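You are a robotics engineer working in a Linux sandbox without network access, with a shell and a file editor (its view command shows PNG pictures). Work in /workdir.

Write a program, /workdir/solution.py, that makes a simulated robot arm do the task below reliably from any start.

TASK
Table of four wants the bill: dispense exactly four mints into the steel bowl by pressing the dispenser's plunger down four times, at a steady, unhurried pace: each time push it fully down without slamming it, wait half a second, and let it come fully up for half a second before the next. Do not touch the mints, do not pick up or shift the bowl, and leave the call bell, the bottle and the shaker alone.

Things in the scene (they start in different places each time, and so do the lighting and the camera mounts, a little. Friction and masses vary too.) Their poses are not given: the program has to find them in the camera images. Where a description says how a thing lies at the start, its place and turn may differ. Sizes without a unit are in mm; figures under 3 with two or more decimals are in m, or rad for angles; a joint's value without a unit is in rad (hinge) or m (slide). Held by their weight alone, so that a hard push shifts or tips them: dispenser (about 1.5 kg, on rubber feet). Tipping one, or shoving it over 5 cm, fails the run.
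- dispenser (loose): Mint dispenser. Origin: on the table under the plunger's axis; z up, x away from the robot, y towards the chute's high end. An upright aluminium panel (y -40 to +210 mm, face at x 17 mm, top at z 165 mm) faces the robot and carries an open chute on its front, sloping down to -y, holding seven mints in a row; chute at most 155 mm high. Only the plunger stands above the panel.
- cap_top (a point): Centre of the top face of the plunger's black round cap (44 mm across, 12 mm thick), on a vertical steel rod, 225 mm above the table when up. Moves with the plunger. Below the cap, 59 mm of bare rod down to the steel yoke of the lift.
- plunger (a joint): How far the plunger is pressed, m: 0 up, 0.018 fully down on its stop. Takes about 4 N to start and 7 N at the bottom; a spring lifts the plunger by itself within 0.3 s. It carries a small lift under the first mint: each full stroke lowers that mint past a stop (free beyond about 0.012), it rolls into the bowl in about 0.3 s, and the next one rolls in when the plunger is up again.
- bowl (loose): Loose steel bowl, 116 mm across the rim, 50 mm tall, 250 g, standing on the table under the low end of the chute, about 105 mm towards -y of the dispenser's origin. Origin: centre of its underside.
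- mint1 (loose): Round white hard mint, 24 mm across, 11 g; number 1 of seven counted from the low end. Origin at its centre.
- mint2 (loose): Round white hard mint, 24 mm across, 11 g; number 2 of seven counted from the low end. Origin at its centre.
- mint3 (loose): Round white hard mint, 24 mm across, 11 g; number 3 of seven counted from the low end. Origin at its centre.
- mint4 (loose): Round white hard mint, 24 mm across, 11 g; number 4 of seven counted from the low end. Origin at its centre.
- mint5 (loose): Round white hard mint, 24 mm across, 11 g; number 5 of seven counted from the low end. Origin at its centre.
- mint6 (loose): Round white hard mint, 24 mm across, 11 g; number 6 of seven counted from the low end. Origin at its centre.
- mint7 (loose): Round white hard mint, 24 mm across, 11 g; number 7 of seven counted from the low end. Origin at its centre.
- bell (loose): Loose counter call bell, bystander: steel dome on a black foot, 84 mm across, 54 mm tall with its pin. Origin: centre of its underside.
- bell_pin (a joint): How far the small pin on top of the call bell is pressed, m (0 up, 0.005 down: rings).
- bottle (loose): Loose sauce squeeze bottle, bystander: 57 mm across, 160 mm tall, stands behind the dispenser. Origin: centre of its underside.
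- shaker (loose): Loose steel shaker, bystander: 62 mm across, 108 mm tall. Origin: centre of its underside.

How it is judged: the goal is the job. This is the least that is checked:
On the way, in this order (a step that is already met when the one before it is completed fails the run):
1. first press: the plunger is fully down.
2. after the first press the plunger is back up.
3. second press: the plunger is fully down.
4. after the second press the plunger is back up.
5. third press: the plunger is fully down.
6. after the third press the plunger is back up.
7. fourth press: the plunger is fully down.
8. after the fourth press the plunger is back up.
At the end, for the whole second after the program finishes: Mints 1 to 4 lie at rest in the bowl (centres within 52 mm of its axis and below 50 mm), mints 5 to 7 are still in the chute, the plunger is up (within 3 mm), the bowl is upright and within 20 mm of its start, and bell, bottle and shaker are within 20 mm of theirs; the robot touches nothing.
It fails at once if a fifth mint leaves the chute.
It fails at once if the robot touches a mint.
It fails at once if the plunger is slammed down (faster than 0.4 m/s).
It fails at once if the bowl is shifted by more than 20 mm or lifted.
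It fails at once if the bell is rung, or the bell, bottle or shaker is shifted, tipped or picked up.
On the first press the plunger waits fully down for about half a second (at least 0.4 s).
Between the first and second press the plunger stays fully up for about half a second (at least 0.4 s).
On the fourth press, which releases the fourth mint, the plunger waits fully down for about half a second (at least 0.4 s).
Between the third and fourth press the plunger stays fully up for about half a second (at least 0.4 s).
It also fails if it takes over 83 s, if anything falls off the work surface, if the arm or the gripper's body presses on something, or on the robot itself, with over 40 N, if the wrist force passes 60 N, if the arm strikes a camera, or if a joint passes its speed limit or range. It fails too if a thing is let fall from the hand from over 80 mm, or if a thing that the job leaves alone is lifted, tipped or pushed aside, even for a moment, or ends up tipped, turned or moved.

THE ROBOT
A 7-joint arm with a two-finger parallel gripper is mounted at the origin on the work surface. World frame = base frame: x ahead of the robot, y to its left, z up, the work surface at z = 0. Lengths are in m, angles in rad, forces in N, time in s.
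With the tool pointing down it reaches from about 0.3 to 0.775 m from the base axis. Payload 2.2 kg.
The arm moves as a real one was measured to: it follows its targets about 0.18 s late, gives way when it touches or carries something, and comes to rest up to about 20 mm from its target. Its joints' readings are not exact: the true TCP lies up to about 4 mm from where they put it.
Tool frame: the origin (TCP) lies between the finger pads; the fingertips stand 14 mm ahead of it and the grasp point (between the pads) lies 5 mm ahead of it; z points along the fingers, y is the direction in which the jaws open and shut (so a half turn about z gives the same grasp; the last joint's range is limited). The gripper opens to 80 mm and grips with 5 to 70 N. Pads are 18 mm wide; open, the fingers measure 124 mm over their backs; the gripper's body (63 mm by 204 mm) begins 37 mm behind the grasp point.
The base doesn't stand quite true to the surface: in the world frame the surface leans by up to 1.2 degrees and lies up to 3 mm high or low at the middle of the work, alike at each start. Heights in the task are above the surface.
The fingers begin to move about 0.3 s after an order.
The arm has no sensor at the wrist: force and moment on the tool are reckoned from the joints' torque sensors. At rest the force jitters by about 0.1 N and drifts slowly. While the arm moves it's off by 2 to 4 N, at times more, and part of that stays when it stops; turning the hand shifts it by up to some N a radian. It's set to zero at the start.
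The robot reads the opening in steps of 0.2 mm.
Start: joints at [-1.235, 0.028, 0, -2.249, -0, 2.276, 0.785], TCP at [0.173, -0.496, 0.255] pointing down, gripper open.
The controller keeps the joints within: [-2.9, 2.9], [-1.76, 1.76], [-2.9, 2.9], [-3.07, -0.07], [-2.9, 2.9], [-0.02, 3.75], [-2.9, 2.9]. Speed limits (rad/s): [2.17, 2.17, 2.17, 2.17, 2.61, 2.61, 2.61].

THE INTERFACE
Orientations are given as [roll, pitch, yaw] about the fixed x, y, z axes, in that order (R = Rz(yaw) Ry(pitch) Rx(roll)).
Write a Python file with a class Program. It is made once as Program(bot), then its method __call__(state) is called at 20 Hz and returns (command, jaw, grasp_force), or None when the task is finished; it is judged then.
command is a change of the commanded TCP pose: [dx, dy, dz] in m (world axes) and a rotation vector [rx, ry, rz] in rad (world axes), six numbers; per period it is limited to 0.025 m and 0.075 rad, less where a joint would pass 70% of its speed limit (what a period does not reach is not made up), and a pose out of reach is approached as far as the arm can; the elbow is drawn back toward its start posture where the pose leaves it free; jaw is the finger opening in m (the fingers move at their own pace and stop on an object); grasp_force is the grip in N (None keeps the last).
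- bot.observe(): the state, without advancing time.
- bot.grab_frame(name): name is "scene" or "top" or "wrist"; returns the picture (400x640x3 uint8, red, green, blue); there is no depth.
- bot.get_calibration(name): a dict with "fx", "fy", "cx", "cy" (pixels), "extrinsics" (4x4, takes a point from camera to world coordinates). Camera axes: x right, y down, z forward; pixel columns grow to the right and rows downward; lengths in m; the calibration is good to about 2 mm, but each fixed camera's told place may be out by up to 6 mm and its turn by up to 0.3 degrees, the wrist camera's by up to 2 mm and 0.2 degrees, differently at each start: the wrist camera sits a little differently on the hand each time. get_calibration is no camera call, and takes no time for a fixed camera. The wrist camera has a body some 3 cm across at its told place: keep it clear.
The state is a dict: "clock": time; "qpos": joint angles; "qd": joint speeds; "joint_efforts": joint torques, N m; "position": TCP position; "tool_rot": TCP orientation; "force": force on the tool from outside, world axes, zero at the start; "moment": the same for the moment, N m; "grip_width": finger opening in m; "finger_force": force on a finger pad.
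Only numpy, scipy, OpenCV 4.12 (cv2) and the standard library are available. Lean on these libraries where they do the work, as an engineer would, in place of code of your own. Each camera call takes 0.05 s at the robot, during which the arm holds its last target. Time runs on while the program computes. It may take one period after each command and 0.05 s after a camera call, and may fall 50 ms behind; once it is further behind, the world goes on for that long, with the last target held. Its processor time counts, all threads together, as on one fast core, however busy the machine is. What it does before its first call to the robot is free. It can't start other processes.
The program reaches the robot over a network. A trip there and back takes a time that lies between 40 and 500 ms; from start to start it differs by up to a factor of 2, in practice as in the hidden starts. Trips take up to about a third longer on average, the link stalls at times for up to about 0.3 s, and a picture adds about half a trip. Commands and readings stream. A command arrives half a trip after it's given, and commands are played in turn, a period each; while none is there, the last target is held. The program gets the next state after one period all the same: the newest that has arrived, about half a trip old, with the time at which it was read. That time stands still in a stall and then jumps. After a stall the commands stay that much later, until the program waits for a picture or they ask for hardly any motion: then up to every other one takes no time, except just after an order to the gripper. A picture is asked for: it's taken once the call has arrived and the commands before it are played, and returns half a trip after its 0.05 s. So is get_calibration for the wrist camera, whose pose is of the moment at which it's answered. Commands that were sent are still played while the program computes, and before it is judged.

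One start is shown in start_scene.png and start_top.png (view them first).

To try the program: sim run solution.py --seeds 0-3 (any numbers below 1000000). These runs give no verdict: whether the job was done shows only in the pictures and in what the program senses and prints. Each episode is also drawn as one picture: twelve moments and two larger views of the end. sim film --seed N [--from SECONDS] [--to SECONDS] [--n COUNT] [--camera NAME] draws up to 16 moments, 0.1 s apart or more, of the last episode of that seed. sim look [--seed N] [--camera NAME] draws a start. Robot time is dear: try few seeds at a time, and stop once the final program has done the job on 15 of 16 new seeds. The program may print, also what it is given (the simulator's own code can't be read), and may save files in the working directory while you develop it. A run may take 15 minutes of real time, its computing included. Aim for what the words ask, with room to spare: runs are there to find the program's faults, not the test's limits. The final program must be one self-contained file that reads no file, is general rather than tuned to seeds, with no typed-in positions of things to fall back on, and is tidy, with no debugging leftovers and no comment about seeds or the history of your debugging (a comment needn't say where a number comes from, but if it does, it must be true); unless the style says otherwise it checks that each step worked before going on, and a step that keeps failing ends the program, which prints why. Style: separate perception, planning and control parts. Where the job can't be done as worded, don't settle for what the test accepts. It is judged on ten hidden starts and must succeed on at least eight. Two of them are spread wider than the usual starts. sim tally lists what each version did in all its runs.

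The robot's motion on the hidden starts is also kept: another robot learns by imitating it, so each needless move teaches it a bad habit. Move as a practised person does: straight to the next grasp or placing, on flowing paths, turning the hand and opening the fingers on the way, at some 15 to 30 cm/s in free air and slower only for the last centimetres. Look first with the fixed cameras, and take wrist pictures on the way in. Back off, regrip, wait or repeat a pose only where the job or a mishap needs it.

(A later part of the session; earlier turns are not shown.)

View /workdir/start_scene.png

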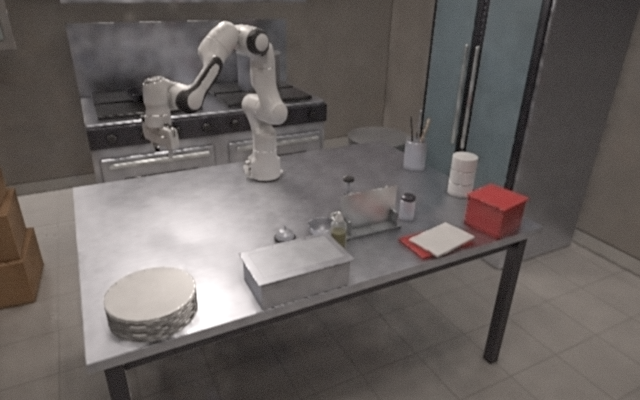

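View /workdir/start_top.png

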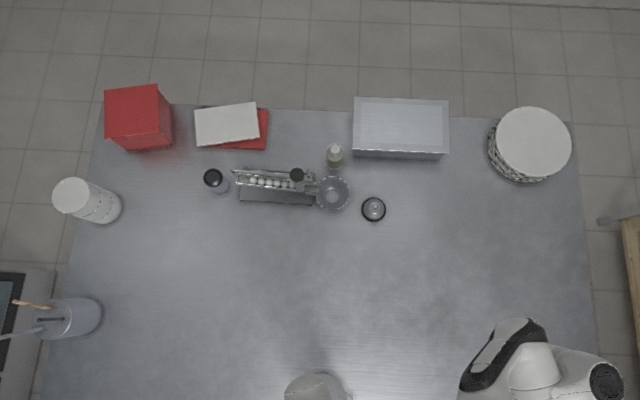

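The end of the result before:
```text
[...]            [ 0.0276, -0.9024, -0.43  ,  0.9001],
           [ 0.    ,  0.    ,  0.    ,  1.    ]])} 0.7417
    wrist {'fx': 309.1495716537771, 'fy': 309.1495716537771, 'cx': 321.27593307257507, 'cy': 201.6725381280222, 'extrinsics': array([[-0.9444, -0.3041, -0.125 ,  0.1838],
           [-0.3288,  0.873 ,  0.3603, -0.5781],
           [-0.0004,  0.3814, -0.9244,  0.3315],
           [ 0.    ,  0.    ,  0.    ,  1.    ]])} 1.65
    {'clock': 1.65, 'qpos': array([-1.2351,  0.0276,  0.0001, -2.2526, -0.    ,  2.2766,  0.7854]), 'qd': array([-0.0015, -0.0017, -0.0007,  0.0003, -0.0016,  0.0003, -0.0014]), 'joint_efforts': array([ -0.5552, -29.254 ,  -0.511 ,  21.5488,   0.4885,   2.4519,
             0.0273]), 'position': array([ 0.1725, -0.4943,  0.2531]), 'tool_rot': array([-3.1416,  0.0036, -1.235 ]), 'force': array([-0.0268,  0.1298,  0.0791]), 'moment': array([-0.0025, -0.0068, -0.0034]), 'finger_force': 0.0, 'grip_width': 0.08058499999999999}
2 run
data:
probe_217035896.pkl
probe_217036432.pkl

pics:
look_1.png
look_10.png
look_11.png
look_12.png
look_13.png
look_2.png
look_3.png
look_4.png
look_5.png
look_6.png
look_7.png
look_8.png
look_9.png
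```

```bash
cd /workdir; mkdir -p looks; time (for s in $(seq 0 71); do f=$(sim look --seed $s --camera top | sed 's/picture: //'); mv $f looks/top_$s.png; done); python3 -c "
import cv2,numpy as np
for k in range(2):
  t=[cv2.resize(cv2.imread(f'looks/top_{i}.png')[120:270,180:450],None,fx=1.2,fy=1.2,interpolation=cv2.INTER_CUBIC) for i in range(36*k,36*k+36)]
  cv2.imwrite(f'g{k}.png',np.vstack([np.hstack(t[i:i+6]) for i in range(0,36,6)]))
"; sim tally
```

View /workdir/g0.png

View /workdir/g1.png

```text
version 1, dev/probe.py: 2 runs, on seeds 0-1; peak wrist force 0 N, highest fall 0 mm, largest shift of a thing to be left alone 0 mm
The program as it stands hasn't run.

real	1m46.266s
user	0m2.052s
sys	0m0.540s
```

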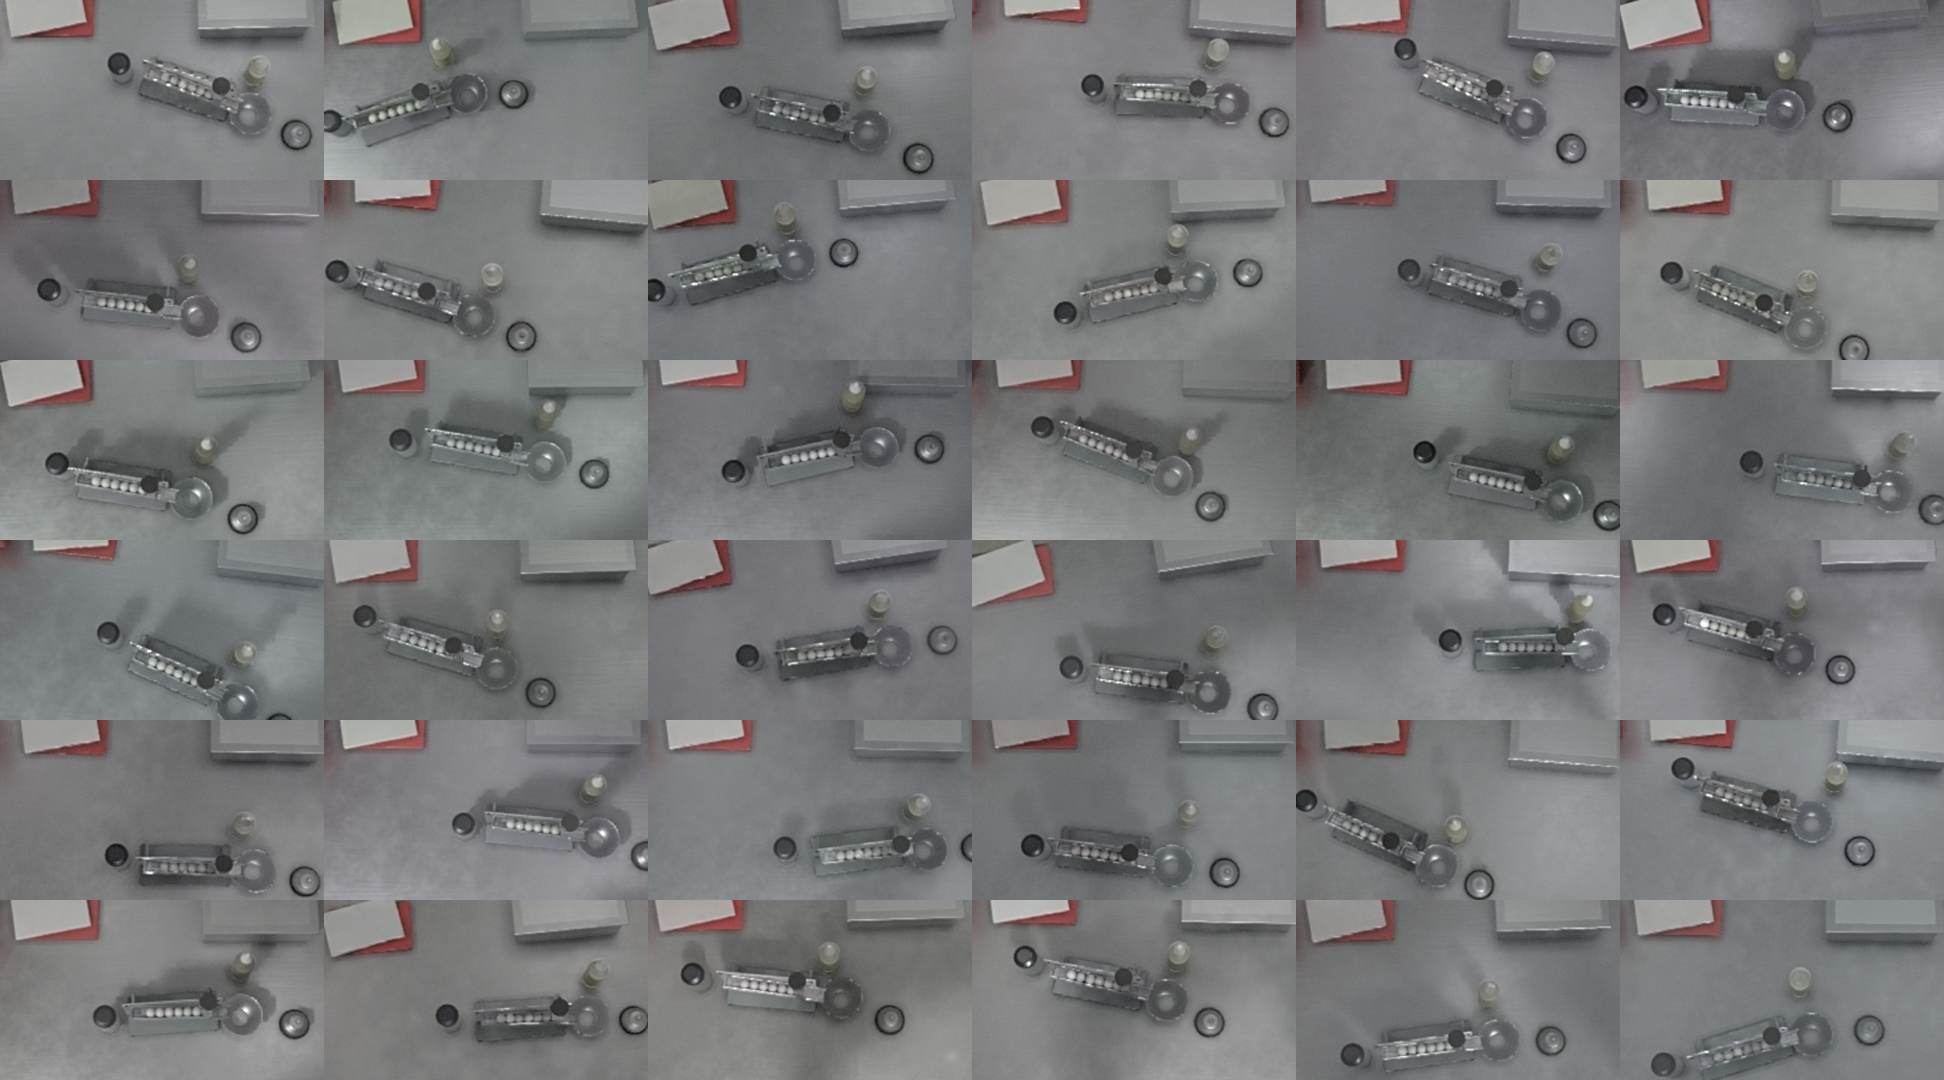

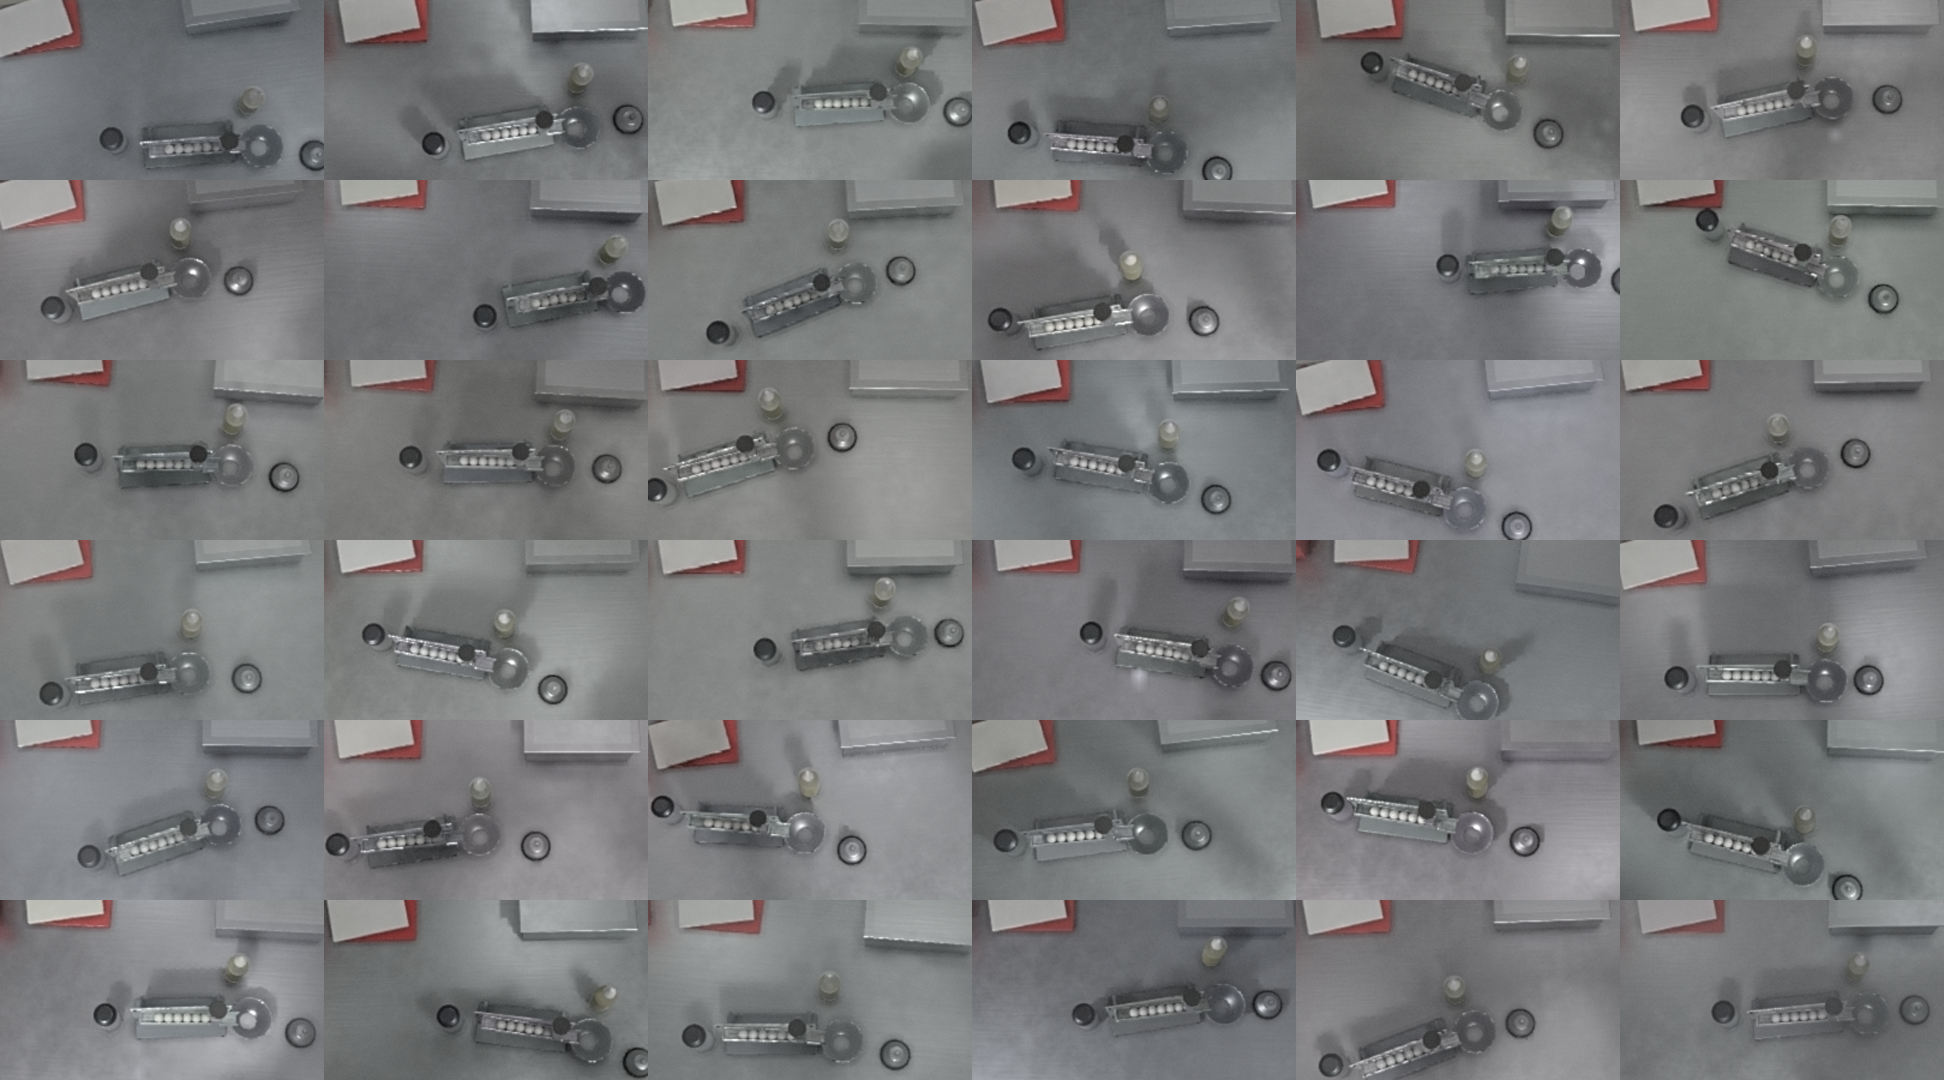

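```bash
cd /workdir; cat > dev/t1.py <<'E'
import pickle,glob,cv2,numpy as np
np.set_printoptions(precision=4,suppress=True)
out=[]
for f in sorted(glob.glob('data/probe*')):
    d=pickle.load(open(f,'rb')); im,c=d['top']; T=c['extrinsics']
    g=cv2.cvtColor(im,cv2.COLOR_RGB2GRAY).astype(np.float32)
    b=cv2.GaussianBlur(g,(0,0),2)-cv2.GaussianBlur(g,(0,0),4)
    m=(b==cv2.dilate(b,np.ones((5,5))))&(b>8); m[:150]=0;m[230:]=0;m[:,:200]=0;m[:,400:]=0
    def bp(u,v,z):
        r=T[:3,:3]@[(u-c['cx'])/c['fx'],(v-c['cy'])/c['fy'],1]; return T[:3,3]+r*(z-T[2,3])/r[2]
    for v,u in sorted(zip(*np.nonzero(m)),key=lambda p:p[1]): print(u,v,b[v,u].round(1),bp(u,v,.125))
    print('cap',[bp(*p,.222) for p in [(170+582/3-.33,110+245/3-.33),(170+(1111-840)/3-.33,110+259/3-.33)]])
    out.append(cv2.resize(im[150:240,180:420,::-1],None,fx=6,fy=6,interpolation=cv2.INTER_CUBIC))
    from scipy.spatial.transform import Rotation as R
    s=d['state'];M=np.eye(4);M[:3,:3]=R.from_euler('xyz',s['tool_rot']).as_matrix();M[:3,3]=s['position'];print(np.linalg.inv(M)@d['wrist'][1]['extrinsics'])
cv2.imwrite('g0.png',np.vstack(out))
E
python3 dev/t1.py
```

View /workdir/g0.png

```text
204 214 9.5 [0.5436 0.4002 0.125 ]
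205 151 13.7 [0.7533 0.4059 0.125 ]
205 223 12.1 [0.5149 0.3959 0.125 ]
209 150 13.9 [0.7562 0.3929 0.125 ]
220 218 36.8 [0.5287 0.3497 0.125 ]
228 216 30.1 [0.534  0.3249 0.125 ]
236 214 26.2 [0.5393 0.3    0.125 ]
243 211 29.9 [0.5479 0.2783 0.125 ]
251 191 8.3 [0.6115 0.2541 0.125 ]
251 209 27.5 [0.5532 0.2534 0.125 ]
258 207 26.3 [0.5586 0.2316 0.125 ]
264 187 8.0 [0.6228 0.213  0.125 ]
269 191 8.0 [0.6089 0.1972 0.125 ]
272 156 28.2 [0.7258 0.1874 0.125 ]
284 204 8.6 [0.5647 0.1502 0.125 ]
305 195 20.4 [0.5909 0.084  0.125 ]
332 200 36.5 [0.571  0.0001 0.125 ]
341 198 12.7 [ 0.5762 -0.0282  0.125 ]
cap [array([ 0.5682, -0.0915,  0.222 ]), array([0.5675, 0.2067, 0.222 ])]
[[-0.0008 -0.9258 -0.378   0.0826]
 [ 1.     -0.0006 -0.0007  0.0169]
 [ 0.0004 -0.378   0.9258 -0.0787]
 [ 0.      0.      0.      1.    ]]
267 169 10.1 [0.68   0.1857 0.125 ]
268 178 11.3 [0.6505 0.1822 0.125 ]
278 160 9.9 [0.7088 0.1515 0.125 ]
291 172 10.9 [0.668  0.1105 0.125 ]
302 170 9.9 [0.6736 0.0762 0.125 ]
309 186 18.7 [0.6211 0.055  0.125 ]
314 175 9.6 [0.6562 0.0389 0.125 ]
317 184 13.7 [0.6268 0.0301 0.125 ]
320 190 20.9 [0.6073 0.0212 0.125 ]
325 178 8.7 [0.6455 0.005  0.125 ]
331 192 26.0 [ 0.6    -0.0124  0.125 ]
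339 183 13.5 [ 0.6281 -0.0379  0.125 ]
340 193 12.6 [ 0.5961 -0.04    0.125 ]
340 197 11.6 [ 0.5834 -0.0396  0.125 ]
345 185 11.6 [ 0.6212 -0.0562  0.125 ]
347 196 15.8 [ 0.586  -0.0611  0.125 ]
353 199 13.5 [ 0.576 -0.079  0.125]
354 189 17.9 [ 0.6076 -0.0834  0.125 ]
360 200 10.4 [ 0.5723 -0.1003  0.125 ]
362 181 12.1 [ 0.6325 -0.1092  0.125 ]
368 182 11.5 [ 0.6288 -0.1275  0.125 ]
371 198 10.0 [ 0.5777 -0.1341  0.125 ]
371 210 17.1 [ 0.5402 -0.1321  0.125 ]
379 202 8.5 [ 0.5644 -0.1578  0.125 ]
385 217 10.2 [ 0.5175 -0.1731  0.125 ]
387 208 24.4 [ 0.5451 -0.1809  0.125 ]
394 182 9.2 [ 0.6265 -0.2076  0.125 ]
395 166 8.2 [ 0.6783 -0.2142  0.125 ]
cap [array([ 0.5736, -0.1037,  0.222 ]), array([0.5681, 0.1876, 0.222 ])]
[[-0.0008 -0.9258 -0.378   0.0826]
 [ 1.     -0.0006 -0.0007  0.0169]
 [ 0.0004 -0.378   0.9258 -0.0787]
 [ 0.      0.      0.      1.    ]]
```

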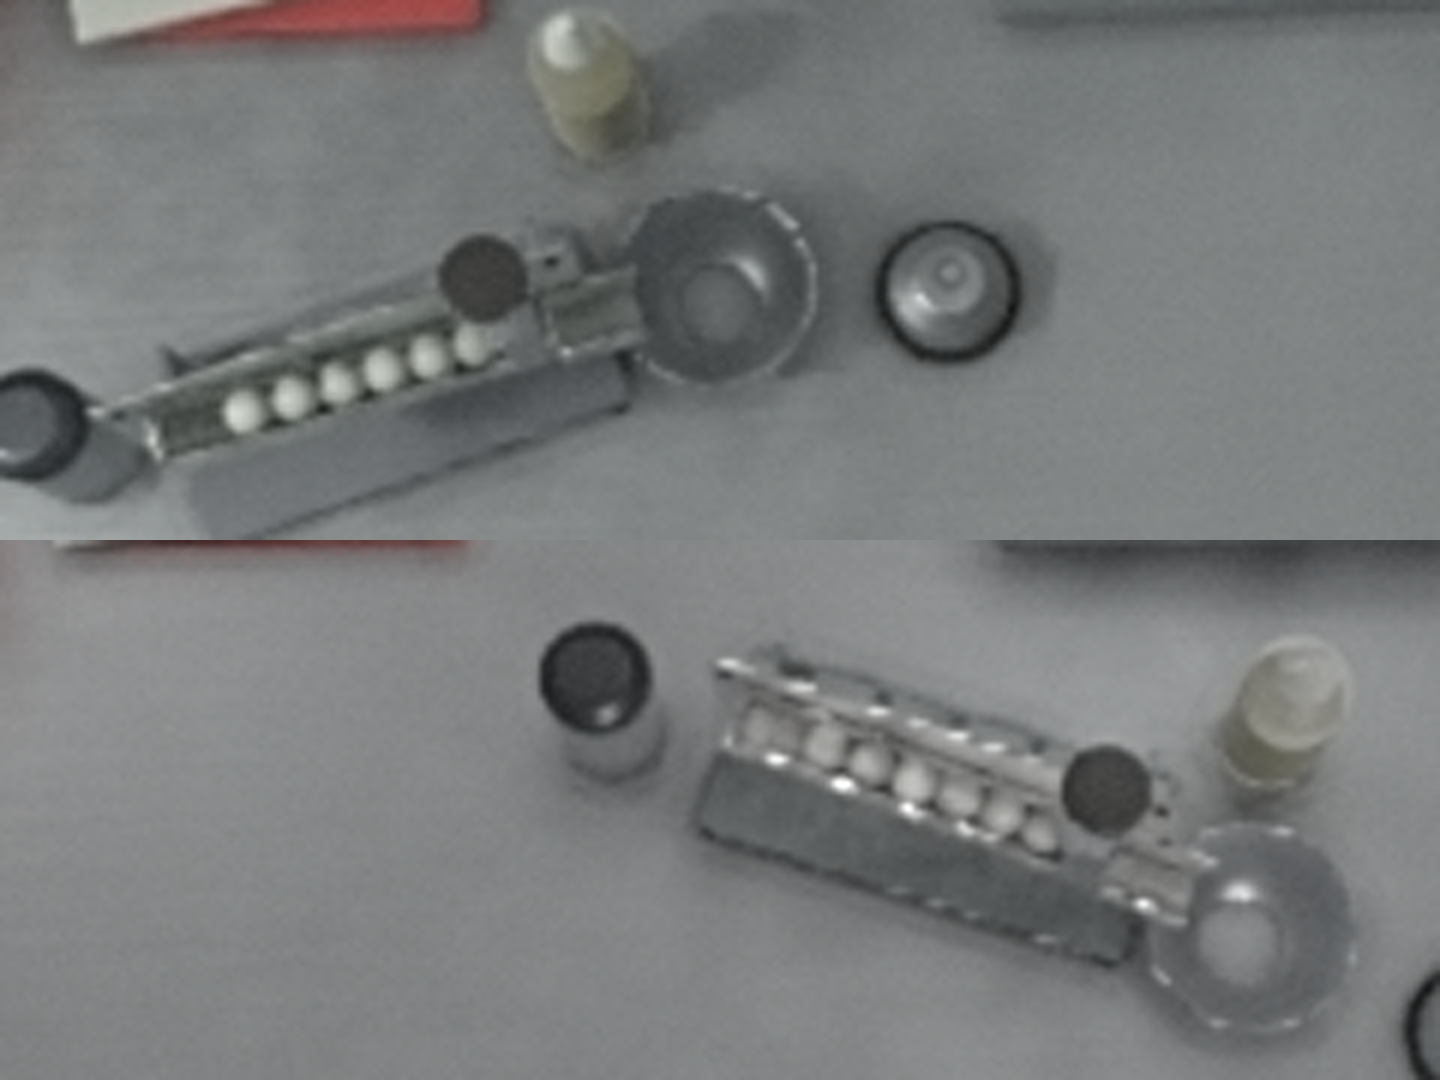

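```bash
cd /workdir; cat > dev/top.py <<'E'
import cv2, numpy as np
from scipy import ndimage
CAP_HEIGHT=.225;CAP_RADIUS=.022;CAP_THICKNESS=.012;MINT_PITCH=.0238
class View:
    def __init__(self, image, calibration, pose=None):
        self.image=image
        self.brightness=np.log(cv2.cvtColor(image,cv2.COLOR_RGB2GRAY).astype(np.float32)+10)
        self.focal=np.array([calibration['fx'],calibration['fy']]);self.centre=np.array([calibration['cx'],calibration['cy']])
        self.pose=np.asarray(calibration['extrinsics'] if pose is None else pose)
    def project(self,points):
        local=(points-self.pose[:3,3])@self.pose[:3,:3]
        return local[...,:2]/local[...,2:]*self.focal+self.centre
    def sample(self,points):
        px=self.project(points)
        return ndimage.map_coordinates(self.brightness,[px[...,1],px[...,0]],order=1,mode='nearest')
def dark_discs(view,count=8):
    step=.002
    x,y=np.meshgrid(np.arange(.25,.82,step),np.arange(-.55,.55,step),indexing='ij')
    grid=np.stack([x,y,np.full_like(x,CAP_HEIGHT-.003)],-1)
    plan=view.sample(grid)
    r=np.hypot(*np.mgrid[-15:16,-15:16])*step
    mean=lambda a,m: cv2.filter2D(a,-1,(m/m.sum()).astype(np.float32))
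    ins=r<CAP_RADIUS-.003; ring=(r>CAP_RADIUS+.001)&(r<CAP_RADIUS+.007)
    inner=mean(plan,ins); spread=np.sqrt(np.maximum(mean(plan*plan,ins)-inner**2,0))
    score=mean(plan,ring)-inner-2*spread
    peaks=np.argwhere(score==cv2.dilate(score,np.ones((15,15))))
    peaks=peaks[np.argsort(-score[tuple(peaks.T)])[:count]]
    return [(grid[i,j],score[i,j]) for i,j in peaks]
def mint_row(view,cap):
    yaw,sx,sy,k=np.meshgrid(np.radians(np.arange(-90,90,1.5)),np.arange(-4,5,2)*1e-3,np.arange(-4,7,2)*1e-3,np.arange(2,7),indexing='ij')
    c,s=np.cos(yaw),np.sin(yaw)
    def at(dx,dy):
        x=sx+dx;y=sy+k*MINT_PITCH+dy
        return view.sample(np.stack([cap[0]+c*x-s*y,cap[1]+s*x+c*y,.11+.17*y],-1))
    h=MINT_PITCH/2
    ball=(at(-.005,0)+at(0,0)+at(.005,0))/3
    gaps=[(at(-.007,d)+at(0,d)+at(.007,d))/3 for d in(-h,h)]
    sc=np.median(ball-np.maximum(*gaps),-1)+ .0
    sc=np.sort(ball-np.maximum(*gaps),-1)[...,:4].mean(-1)
    i=np.unravel_index(sc.argmax(),sc.shape)
    return sc[i],yaw[i][0],sx[i][0],sy[i][0]
if __name__=='__main__':
    import pickle,glob,time
    c=pickle.load(open(sorted(glob.glob('data/probe*'))[1],'rb'))['top'][1]
    for s in range(72):
        v=View(cv2.imread(f'looks/top_{s}.png')[...,::-1].copy(),c);t=time.time()
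        r=[(d,*mint_row(v,p),p) for p,d in dark_discs(v,5)]
        r.sort(key=lambda a:-a[1])
        print(s,'best d%.2f m%.3f yaw%.0f sh %.0f %.0f'%(r[0][0],r[0][1],np.degrees(r[0][2]),r[0][3]*1e3,r[0][4]*1e3),r[0][5][:2].round(3),'|',' '.join('d%.2f m%.3f;'%a[:2] for a in r[1:]),round(time.time()-t,2))
E
python3 dev/top.py
```

```text
0 best d0.50 m0.402 yaw-21 sh -2 0 [ 0.574 -0.104] | d0.07 m0.094; d0.08 m0.024; d0.07 m0.012; d0.16 m0.005; 0.09
1 best d0.39 m0.649 yaw18 sh 0 2 [0.568 0.186] | d0.07 m0.086; d0.30 m0.040; d0.06 m0.005; d0.04 m0.004; 0.08
2 best d0.51 m0.432 yaw-14 sh 0 -2 [ 0.512 -0.014] | d0.08 m0.100; d0.31 m0.017; d0.30 m0.004; d0.18 m0.003; 0.08
3 best d0.40 m0.412 yaw-6 sh 0 -2 [ 0.568 -0.116] | d0.08 m0.100; d0.06 m0.069; d0.08 m0.004; d0.16 m-0.001; 0.08
4 best d0.47 m0.391 yaw-24 sh 0 -2 [ 0.57  -0.052] | d0.07 m0.048; d0.08 m0.022; d0.11 m0.001; d0.07 m-0.007; 0.08
5 best d0.34 m0.601 yaw-6 sh -4 0 [0.56  0.142] | d0.06 m0.019; d0.09 m0.005; d0.21 m0.005; d0.31 m0.001; 0.07
6 best d0.40 m0.541 yaw-7 sh 0 -4 [0.492 0.052] | d0.07 m0.061; d0.06 m0.025; d0.08 m0.019; d0.11 m0.005; 0.08
7 best d0.53 m0.384 yaw-18 sh 0 2 [0.52  0.172] | d0.06 m0.012; d0.11 m0.007; d0.07 m0.003; d0.07 m0.000; 0.08
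8 best d0.61 m0.423 yaw15 sh 4 0 [0.614 0.18 ] | d0.27 m0.083; d0.10 m0.081; d0.11 m0.065; d0.37 m0.004; 0.08
9 best d0.43 m0.427 yaw12 sh -2 -2 [ 0.552 -0.034] | d0.05 m0.066; d0.10 m0.033; d0.41 m0.019; d0.25 m0.006; 0.08
10 best d0.40 m0.382 yaw-16 sh 4 -2 [ 0.52  -0.082] | d0.05 m0.004; d0.07 m0.003; d0.14 m0.000; d0.10 m-0.009; 0.08
11 best d0.51 m0.405 yaw-26 sh -4 -2 [0.492 0.076] | d0.05 m0.118; d0.03 m0.041; d0.05 m0.013; d0.29 m0.004; 0.08
12 best d0.44 m0.521 yaw-10 sh -2 2 [0.488 0.064] | d0.12 m0.114; d0.06 m0.083; d0.28 m0.003; d0.18 m0.001; 0.08
13 best d0.38 m0.513 yaw-10 sh 4 0 [ 0.582 -0.012] | d0.09 m0.030; d0.05 m0.007; d0.04 m0.005; d0.19 m0.002; 0.08
14 best d0.33 m0.529 yaw12 sh 2 0 [ 0.592 -0.04 ] | d0.12 m0.006; d0.09 m0.004; d0.03 m-0.001; d0.04 m-0.002; 0.08
15 best d0.26 m0.533 yaw-24 sh -4 2 [0.57  0.034] | d0.06 m0.068; d0.05 m0.063; d0.21 m0.004; d0.07 m0.003; 0.08
16 best d0.30 m0.548 yaw-14 sh -4 -2 [ 0.49  -0.136] | d0.06 m0.017; d0.05 m0.017; d0.06 m0.007; d0.12 m0.003; 0.08
17 best d0.37 m0.400 yaw-10 sh 2 -2 [ 0.494 -0.148] | d0.19 m0.007; d0.08 m0.001; d0.07 m-0.004; d0.13 m-0.005; 0.08
18 best d0.36 m0.514 yaw-27 sh -4 0 [ 0.448 -0.064] | d0.04 m0.003; d0.14 m0.003; d0.04 m0.001; d0.04 m-0.006; 0.08
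19 best d0.41 m0.508 yaw-16 sh 2 0 [0.534 0.11 ] | d0.06 m0.075; d0.10 m0.008; d0.08 m0.007; d0.22 m0.004; 0.08
20 best d0.45 m0.458 yaw7 sh 2 -4 [ 0.538 -0.078] | d0.07 m0.047; d0.08 m0.012; d0.30 m0.003; d0.20 m0.001; 0.08
21 best d0.33 m0.491 yaw-10 sh -2 -4 [ 0.45  -0.056] | d0.07 m0.083; d0.07 m0.004; d0.11 m0.001; d0.06 m-0.000; 0.08
22 best d0.34 m0.524 yaw2 sh -2 -2 [ 0.546 -0.214] | d0.10 m0.056; d0.09 m0.047; d0.09 m0.004; d0.16 m-0.008; 0.08
23 best d0.41 m0.497 yaw-15 sh 4 -2 [0.572 0.1  ] | d0.10 m0.082; d0.08 m0.014; d0.12 m0.002; d0.11 m0.001; 0.08
24 best d0.46 m0.402 yaw-3 sh 2 -2 [ 0.438 -0.104] | d0.06 m0.063; d0.07 m0.052; d0.04 m0.029; d0.27 m0.003; 0.08
25 best d0.26 m0.451 yaw-7 sh -2 -2 [ 0.534 -0.16 ] | d0.47 m0.067; d0.12 m0.005; d0.09 m0.005; d0.05 m0.003; 0.08
26 best d0.39 m0.275 yaw6 sh 2 -4 [ 0.482 -0.172] | d0.07 m0.059; d0.06 m0.020; d0.11 m-0.000; d0.07 m-0.007; 0.08
27 best d0.44 m0.489 yaw-10 sh -2 -2 [0.468 0.046] | d0.06 m0.087; d0.04 m0.059; d0.43 m0.018; d0.22 m0.001; 0.08
28 best d0.44 m0.401 yaw-27 sh -4 0 [0.5  0.19] | d0.06 m0.061; d0.10 m0.034; d0.05 m0.012; d0.22 m0.008; 0.09
29 best d0.48 m0.382 yaw-18 sh 0 2 [0.598 0.06 ] | d0.09 m0.049; d0.09 m0.020; d0.14 m0.003; d0.22 m-0.001; 0.08
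30 best d0.30 m0.516 yaw3 sh 0 2 [ 0.538 -0.074] | d0.07 m0.022; d0.13 m0.007; d0.13 m-0.000; d0.08 m-0.004; 0.08
31 best d0.53 m0.349 yaw2 sh -2 -4 [ 0.522 -0.136] | d0.10 m0.015; d0.16 m0.015; d0.30 m0.006; d0.41 m0.004; 0.08
32 best d0.48 m0.507 yaw-7 sh 0 0 [0.592 0.064] | d0.22 m0.120; d0.09 m0.058; d0.07 m0.003; d0.06 m-0.005; 0.08
33 best d0.39 m0.455 yaw-15 sh 0 0 [0.6  0.06] | d0.06 m0.013; d0.07 m0.008; d0.05 m0.003; d0.07 m-0.002; 0.08
34 best d0.38 m0.442 yaw7 sh 2 -4 [0.454 0.04 ] | d0.39 m0.014; d0.12 m0.001; d0.10 m0.000; d0.09 m-0.004; 0.09
35 best d0.42 m0.307 yaw15 sh 2 -2 [0.46 0.06] | d0.05 m0.095; d0.05 m0.073; d0.04 m0.015; d0.16 m0.001; 0.08
36 best d0.35 m0.348 yaw4 sh 2 -2 [ 0.446 -0.118] | d0.10 m0.080; d0.11 m0.023; d0.28 m0.006; d0.11 m0.005; 0.09
37 best d0.53 m0.541 yaw7 sh -4 -4 [ 0.494 -0.098] | d0.06 m0.003; d0.10 m0.001; d0.05 m-0.002; d0.11 m-0.016; 0.08
38 best d0.31 m0.432 yaw4 sh 2 -2 [ 0.56  -0.124] | d0.04 m0.118; d0.21 m0.008; d0.09 m0.003; d0.08 m0.003; 0.09
39 best d0.42 m0.584 yaw-6 sh 0 -2 [0.442 0.056] | d0.10 m0.114; d0.09 m0.085; d0.09 m0.007; d0.09 m0.002; 0.08
40 best d0.28 m0.497 yaw-20 sh 2 -2 [0.586 0.022] | d0.09 m0.008; d0.07 m0.007; d0.09 m0.007; d0.08 m0.001; 0.08
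41 best d0.30 m0.424 yaw10 sh 0 0 [0.566 0.   ] | d0.08 m0.062; d0.07 m0.057; d0.12 m-0.002; d0.08 m-0.010; 0.09
42 best d0.32 m0.450 yaw12 sh -2 0 [0.564 0.064] | d0.06 m0.005; d0.15 m0.005; d0.33 m0.002; d0.11 m-0.001; 0.09
43 best d0.29 m0.397 yaw9 sh 0 -4 [ 0.522 -0.222] | d0.08 m0.005; d0.08 m0.003; d0.10 m0.001; d0.16 m-0.010; 0.08
44 best d0.46 m0.387 yaw16 sh -4 -4 [0.536 0.008] | d0.45 m0.128; d0.07 m0.038; d0.07 m0.009; d0.26 m0.001; 0.09
45 best d0.47 m0.540 yaw7 sh -2 -2 [0.472 0.108] | d0.08 m0.088; d0.07 m0.033; d0.06 m0.014; d0.08 m0.005; 0.08
46 best d0.39 m0.324 yaw3 sh 4 -4 [ 0.592 -0.194] | d0.39 m0.048; d0.10 m0.048; d0.10 m0.022; d0.21 m0.002; 0.08
47 best d0.56 m0.401 yaw-22 sh -2 2 [ 0.61  -0.016] | d0.06 m0.039; d0.07 m0.031; d0.07 m0.017; d0.11 m0.003; 0.09
48 best d0.53 m0.443 yaw-2 sh -4 -2 [ 0.556 -0.05 ] | d0.09 m0.031; d0.12 m0.005; d0.06 m0.002; d0.18 m0.000; 0.09
49 best d0.42 m0.513 yaw-2 sh -2 -2 [ 0.562 -0.046] | d0.06 m0.066; d0.21 m0.006; d0.06 m0.005; d0.06 m0.000; 0.09
50 best d0.48 m0.494 yaw16 sh 2 0 [0.586 0.186] | d0.05 m0.073; d0.05 m0.024; d0.06 m0.007; d0.23 m0.002; 0.09
51 best d0.35 m0.529 yaw-10 sh 2 -2 [0.536 0.052] | d0.05 m0.046; d0.21 m0.012; d0.06 m0.009; d0.09 m0.001; 0.08
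52 best d0.49 m0.497 yaw-18 sh -4 -2 [0.478 0.12 ] | d0.08 m0.020; d0.13 m0.010; d0.25 m0.004; d0.16 m0.003; 0.08
53 best d0.53 m0.403 yaw16 sh 4 0 [0.52  0.064] | d0.07 m0.083; d0.31 m0.078; d0.08 m0.062; d0.26 m0.004; 0.08
54 best d0.36 m0.439 yaw7 sh 4 -2 [0.47  0.066] | d0.25 m0.016; d0.09 m0.006; d0.29 m0.006; d0.20 m0.005; 0.08
55 best d0.39 m0.450 yaw-12 sh 0 0 [0.516 0.08 ] | d0.06 m0.027; d0.33 m0.026; d0.04 m0.018; d0.17 m0.008; 0.08
56 best d0.34 m0.311 yaw7 sh 0 -4 [ 0.564 -0.12 ] | d0.06 m0.079; d0.10 m0.004; d0.11 m0.001; d0.24 m-0.001; 0.08
57 best d0.33 m0.505 yaw-10 sh -2 0 [ 0.52  -0.118] | d0.08 m0.057; d0.07 m0.022; d0.05 m0.003; d0.05 m-0.000; 0.08
58 best d0.29 m0.520 yaw-21 sh -4 0 [0.454 0.092] | d0.07 m0.065; d0.09 m0.026; d0.19 m0.005; d0.06 m0.002; 0.08
59 best d0.41 m0.550 yaw-2 sh -2 0 [0.476 0.034] | d0.21 m0.029; d0.10 m0.025; d0.18 m0.002; d0.32 m0.001; 0.08
60 best d0.31 m0.387 yaw16 sh 0 -4 [ 0.526 -0.026] | d0.07 m0.053; d0.06 m0.004; d0.04 m0.001; d0.07 m-0.003; 0.08
61 best d0.50 m0.556 yaw4 sh -4 -2 [0.526 0.16 ] | d0.10 m0.029; d0.10 m0.023; d0.20 m0.002; d0.08 m-0.006; 0.08
62 best d0.49 m0.394 yaw-4 sh 0 -2 [0.552 0.156] | d0.04 m0.076; d0.04 m0.050; d0.15 m0.017; d0.04 m0.006; 0.08
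63 best d0.34 m0.603 yaw6 sh 2 -2 [0.534 0.106] | d0.07 m0.031; d0.10 m0.020; d0.11 m0.003; d0.08 m0.002; 0.08
64 best d0.40 m0.561 yaw-9 sh -2 2 [0.57  0.108] | d0.05 m0.026; d0.26 m0.014; d0.16 m0.008; d0.07 m0.006; 0.08
65 best d0.46 m0.646 yaw-15 sh -2 0 [0.486 0.084] | d0.05 m0.177; d0.05 m0.099; d0.08 m0.038; d0.06 m0.021; 0.08
66 best d0.33 m0.419 yaw2 sh 2 0 [ 0.518 -0.094] | d0.07 m0.259; d0.06 m0.033; d0.12 m0.005; d0.09 m0.004; 0.09
67 best d0.30 m0.535 yaw-10 sh -2 -4 [ 0.478 -0.136] | d0.07 m0.061; d0.06 m0.022; d0.10 m0.019; d0.11 m0.003; 0.09
68 best d0.37 m0.403 yaw-3 sh -4 -2 [0.478 0.066] | d0.22 m0.011; d0.12 m0.006; d0.07 m0.004; d0.11 m0.002; 0.09
69 best d0.28 m0.486 yaw9 sh 4 0 [ 0.548 -0.1  ] | d0.06 m0.051; d0.06 m0.004; d0.22 m0.002; d0.06 m-0.008; 0.08
70 best d0.35 m0.422 yaw20 sh 0 -2 [0.454 0.096] | d0.10 m0.072; d0.06 m0.049; d0.08 m0.009; d0.07 m0.003; 0.08
71 best d0.22 m0.435 yaw3 sh 0 -4 [ 0.526 -0.084] | d0.08 m0.049; d0.08 m0.027; d0.15 m0.003; d0.10 m0.003; 0.09
```

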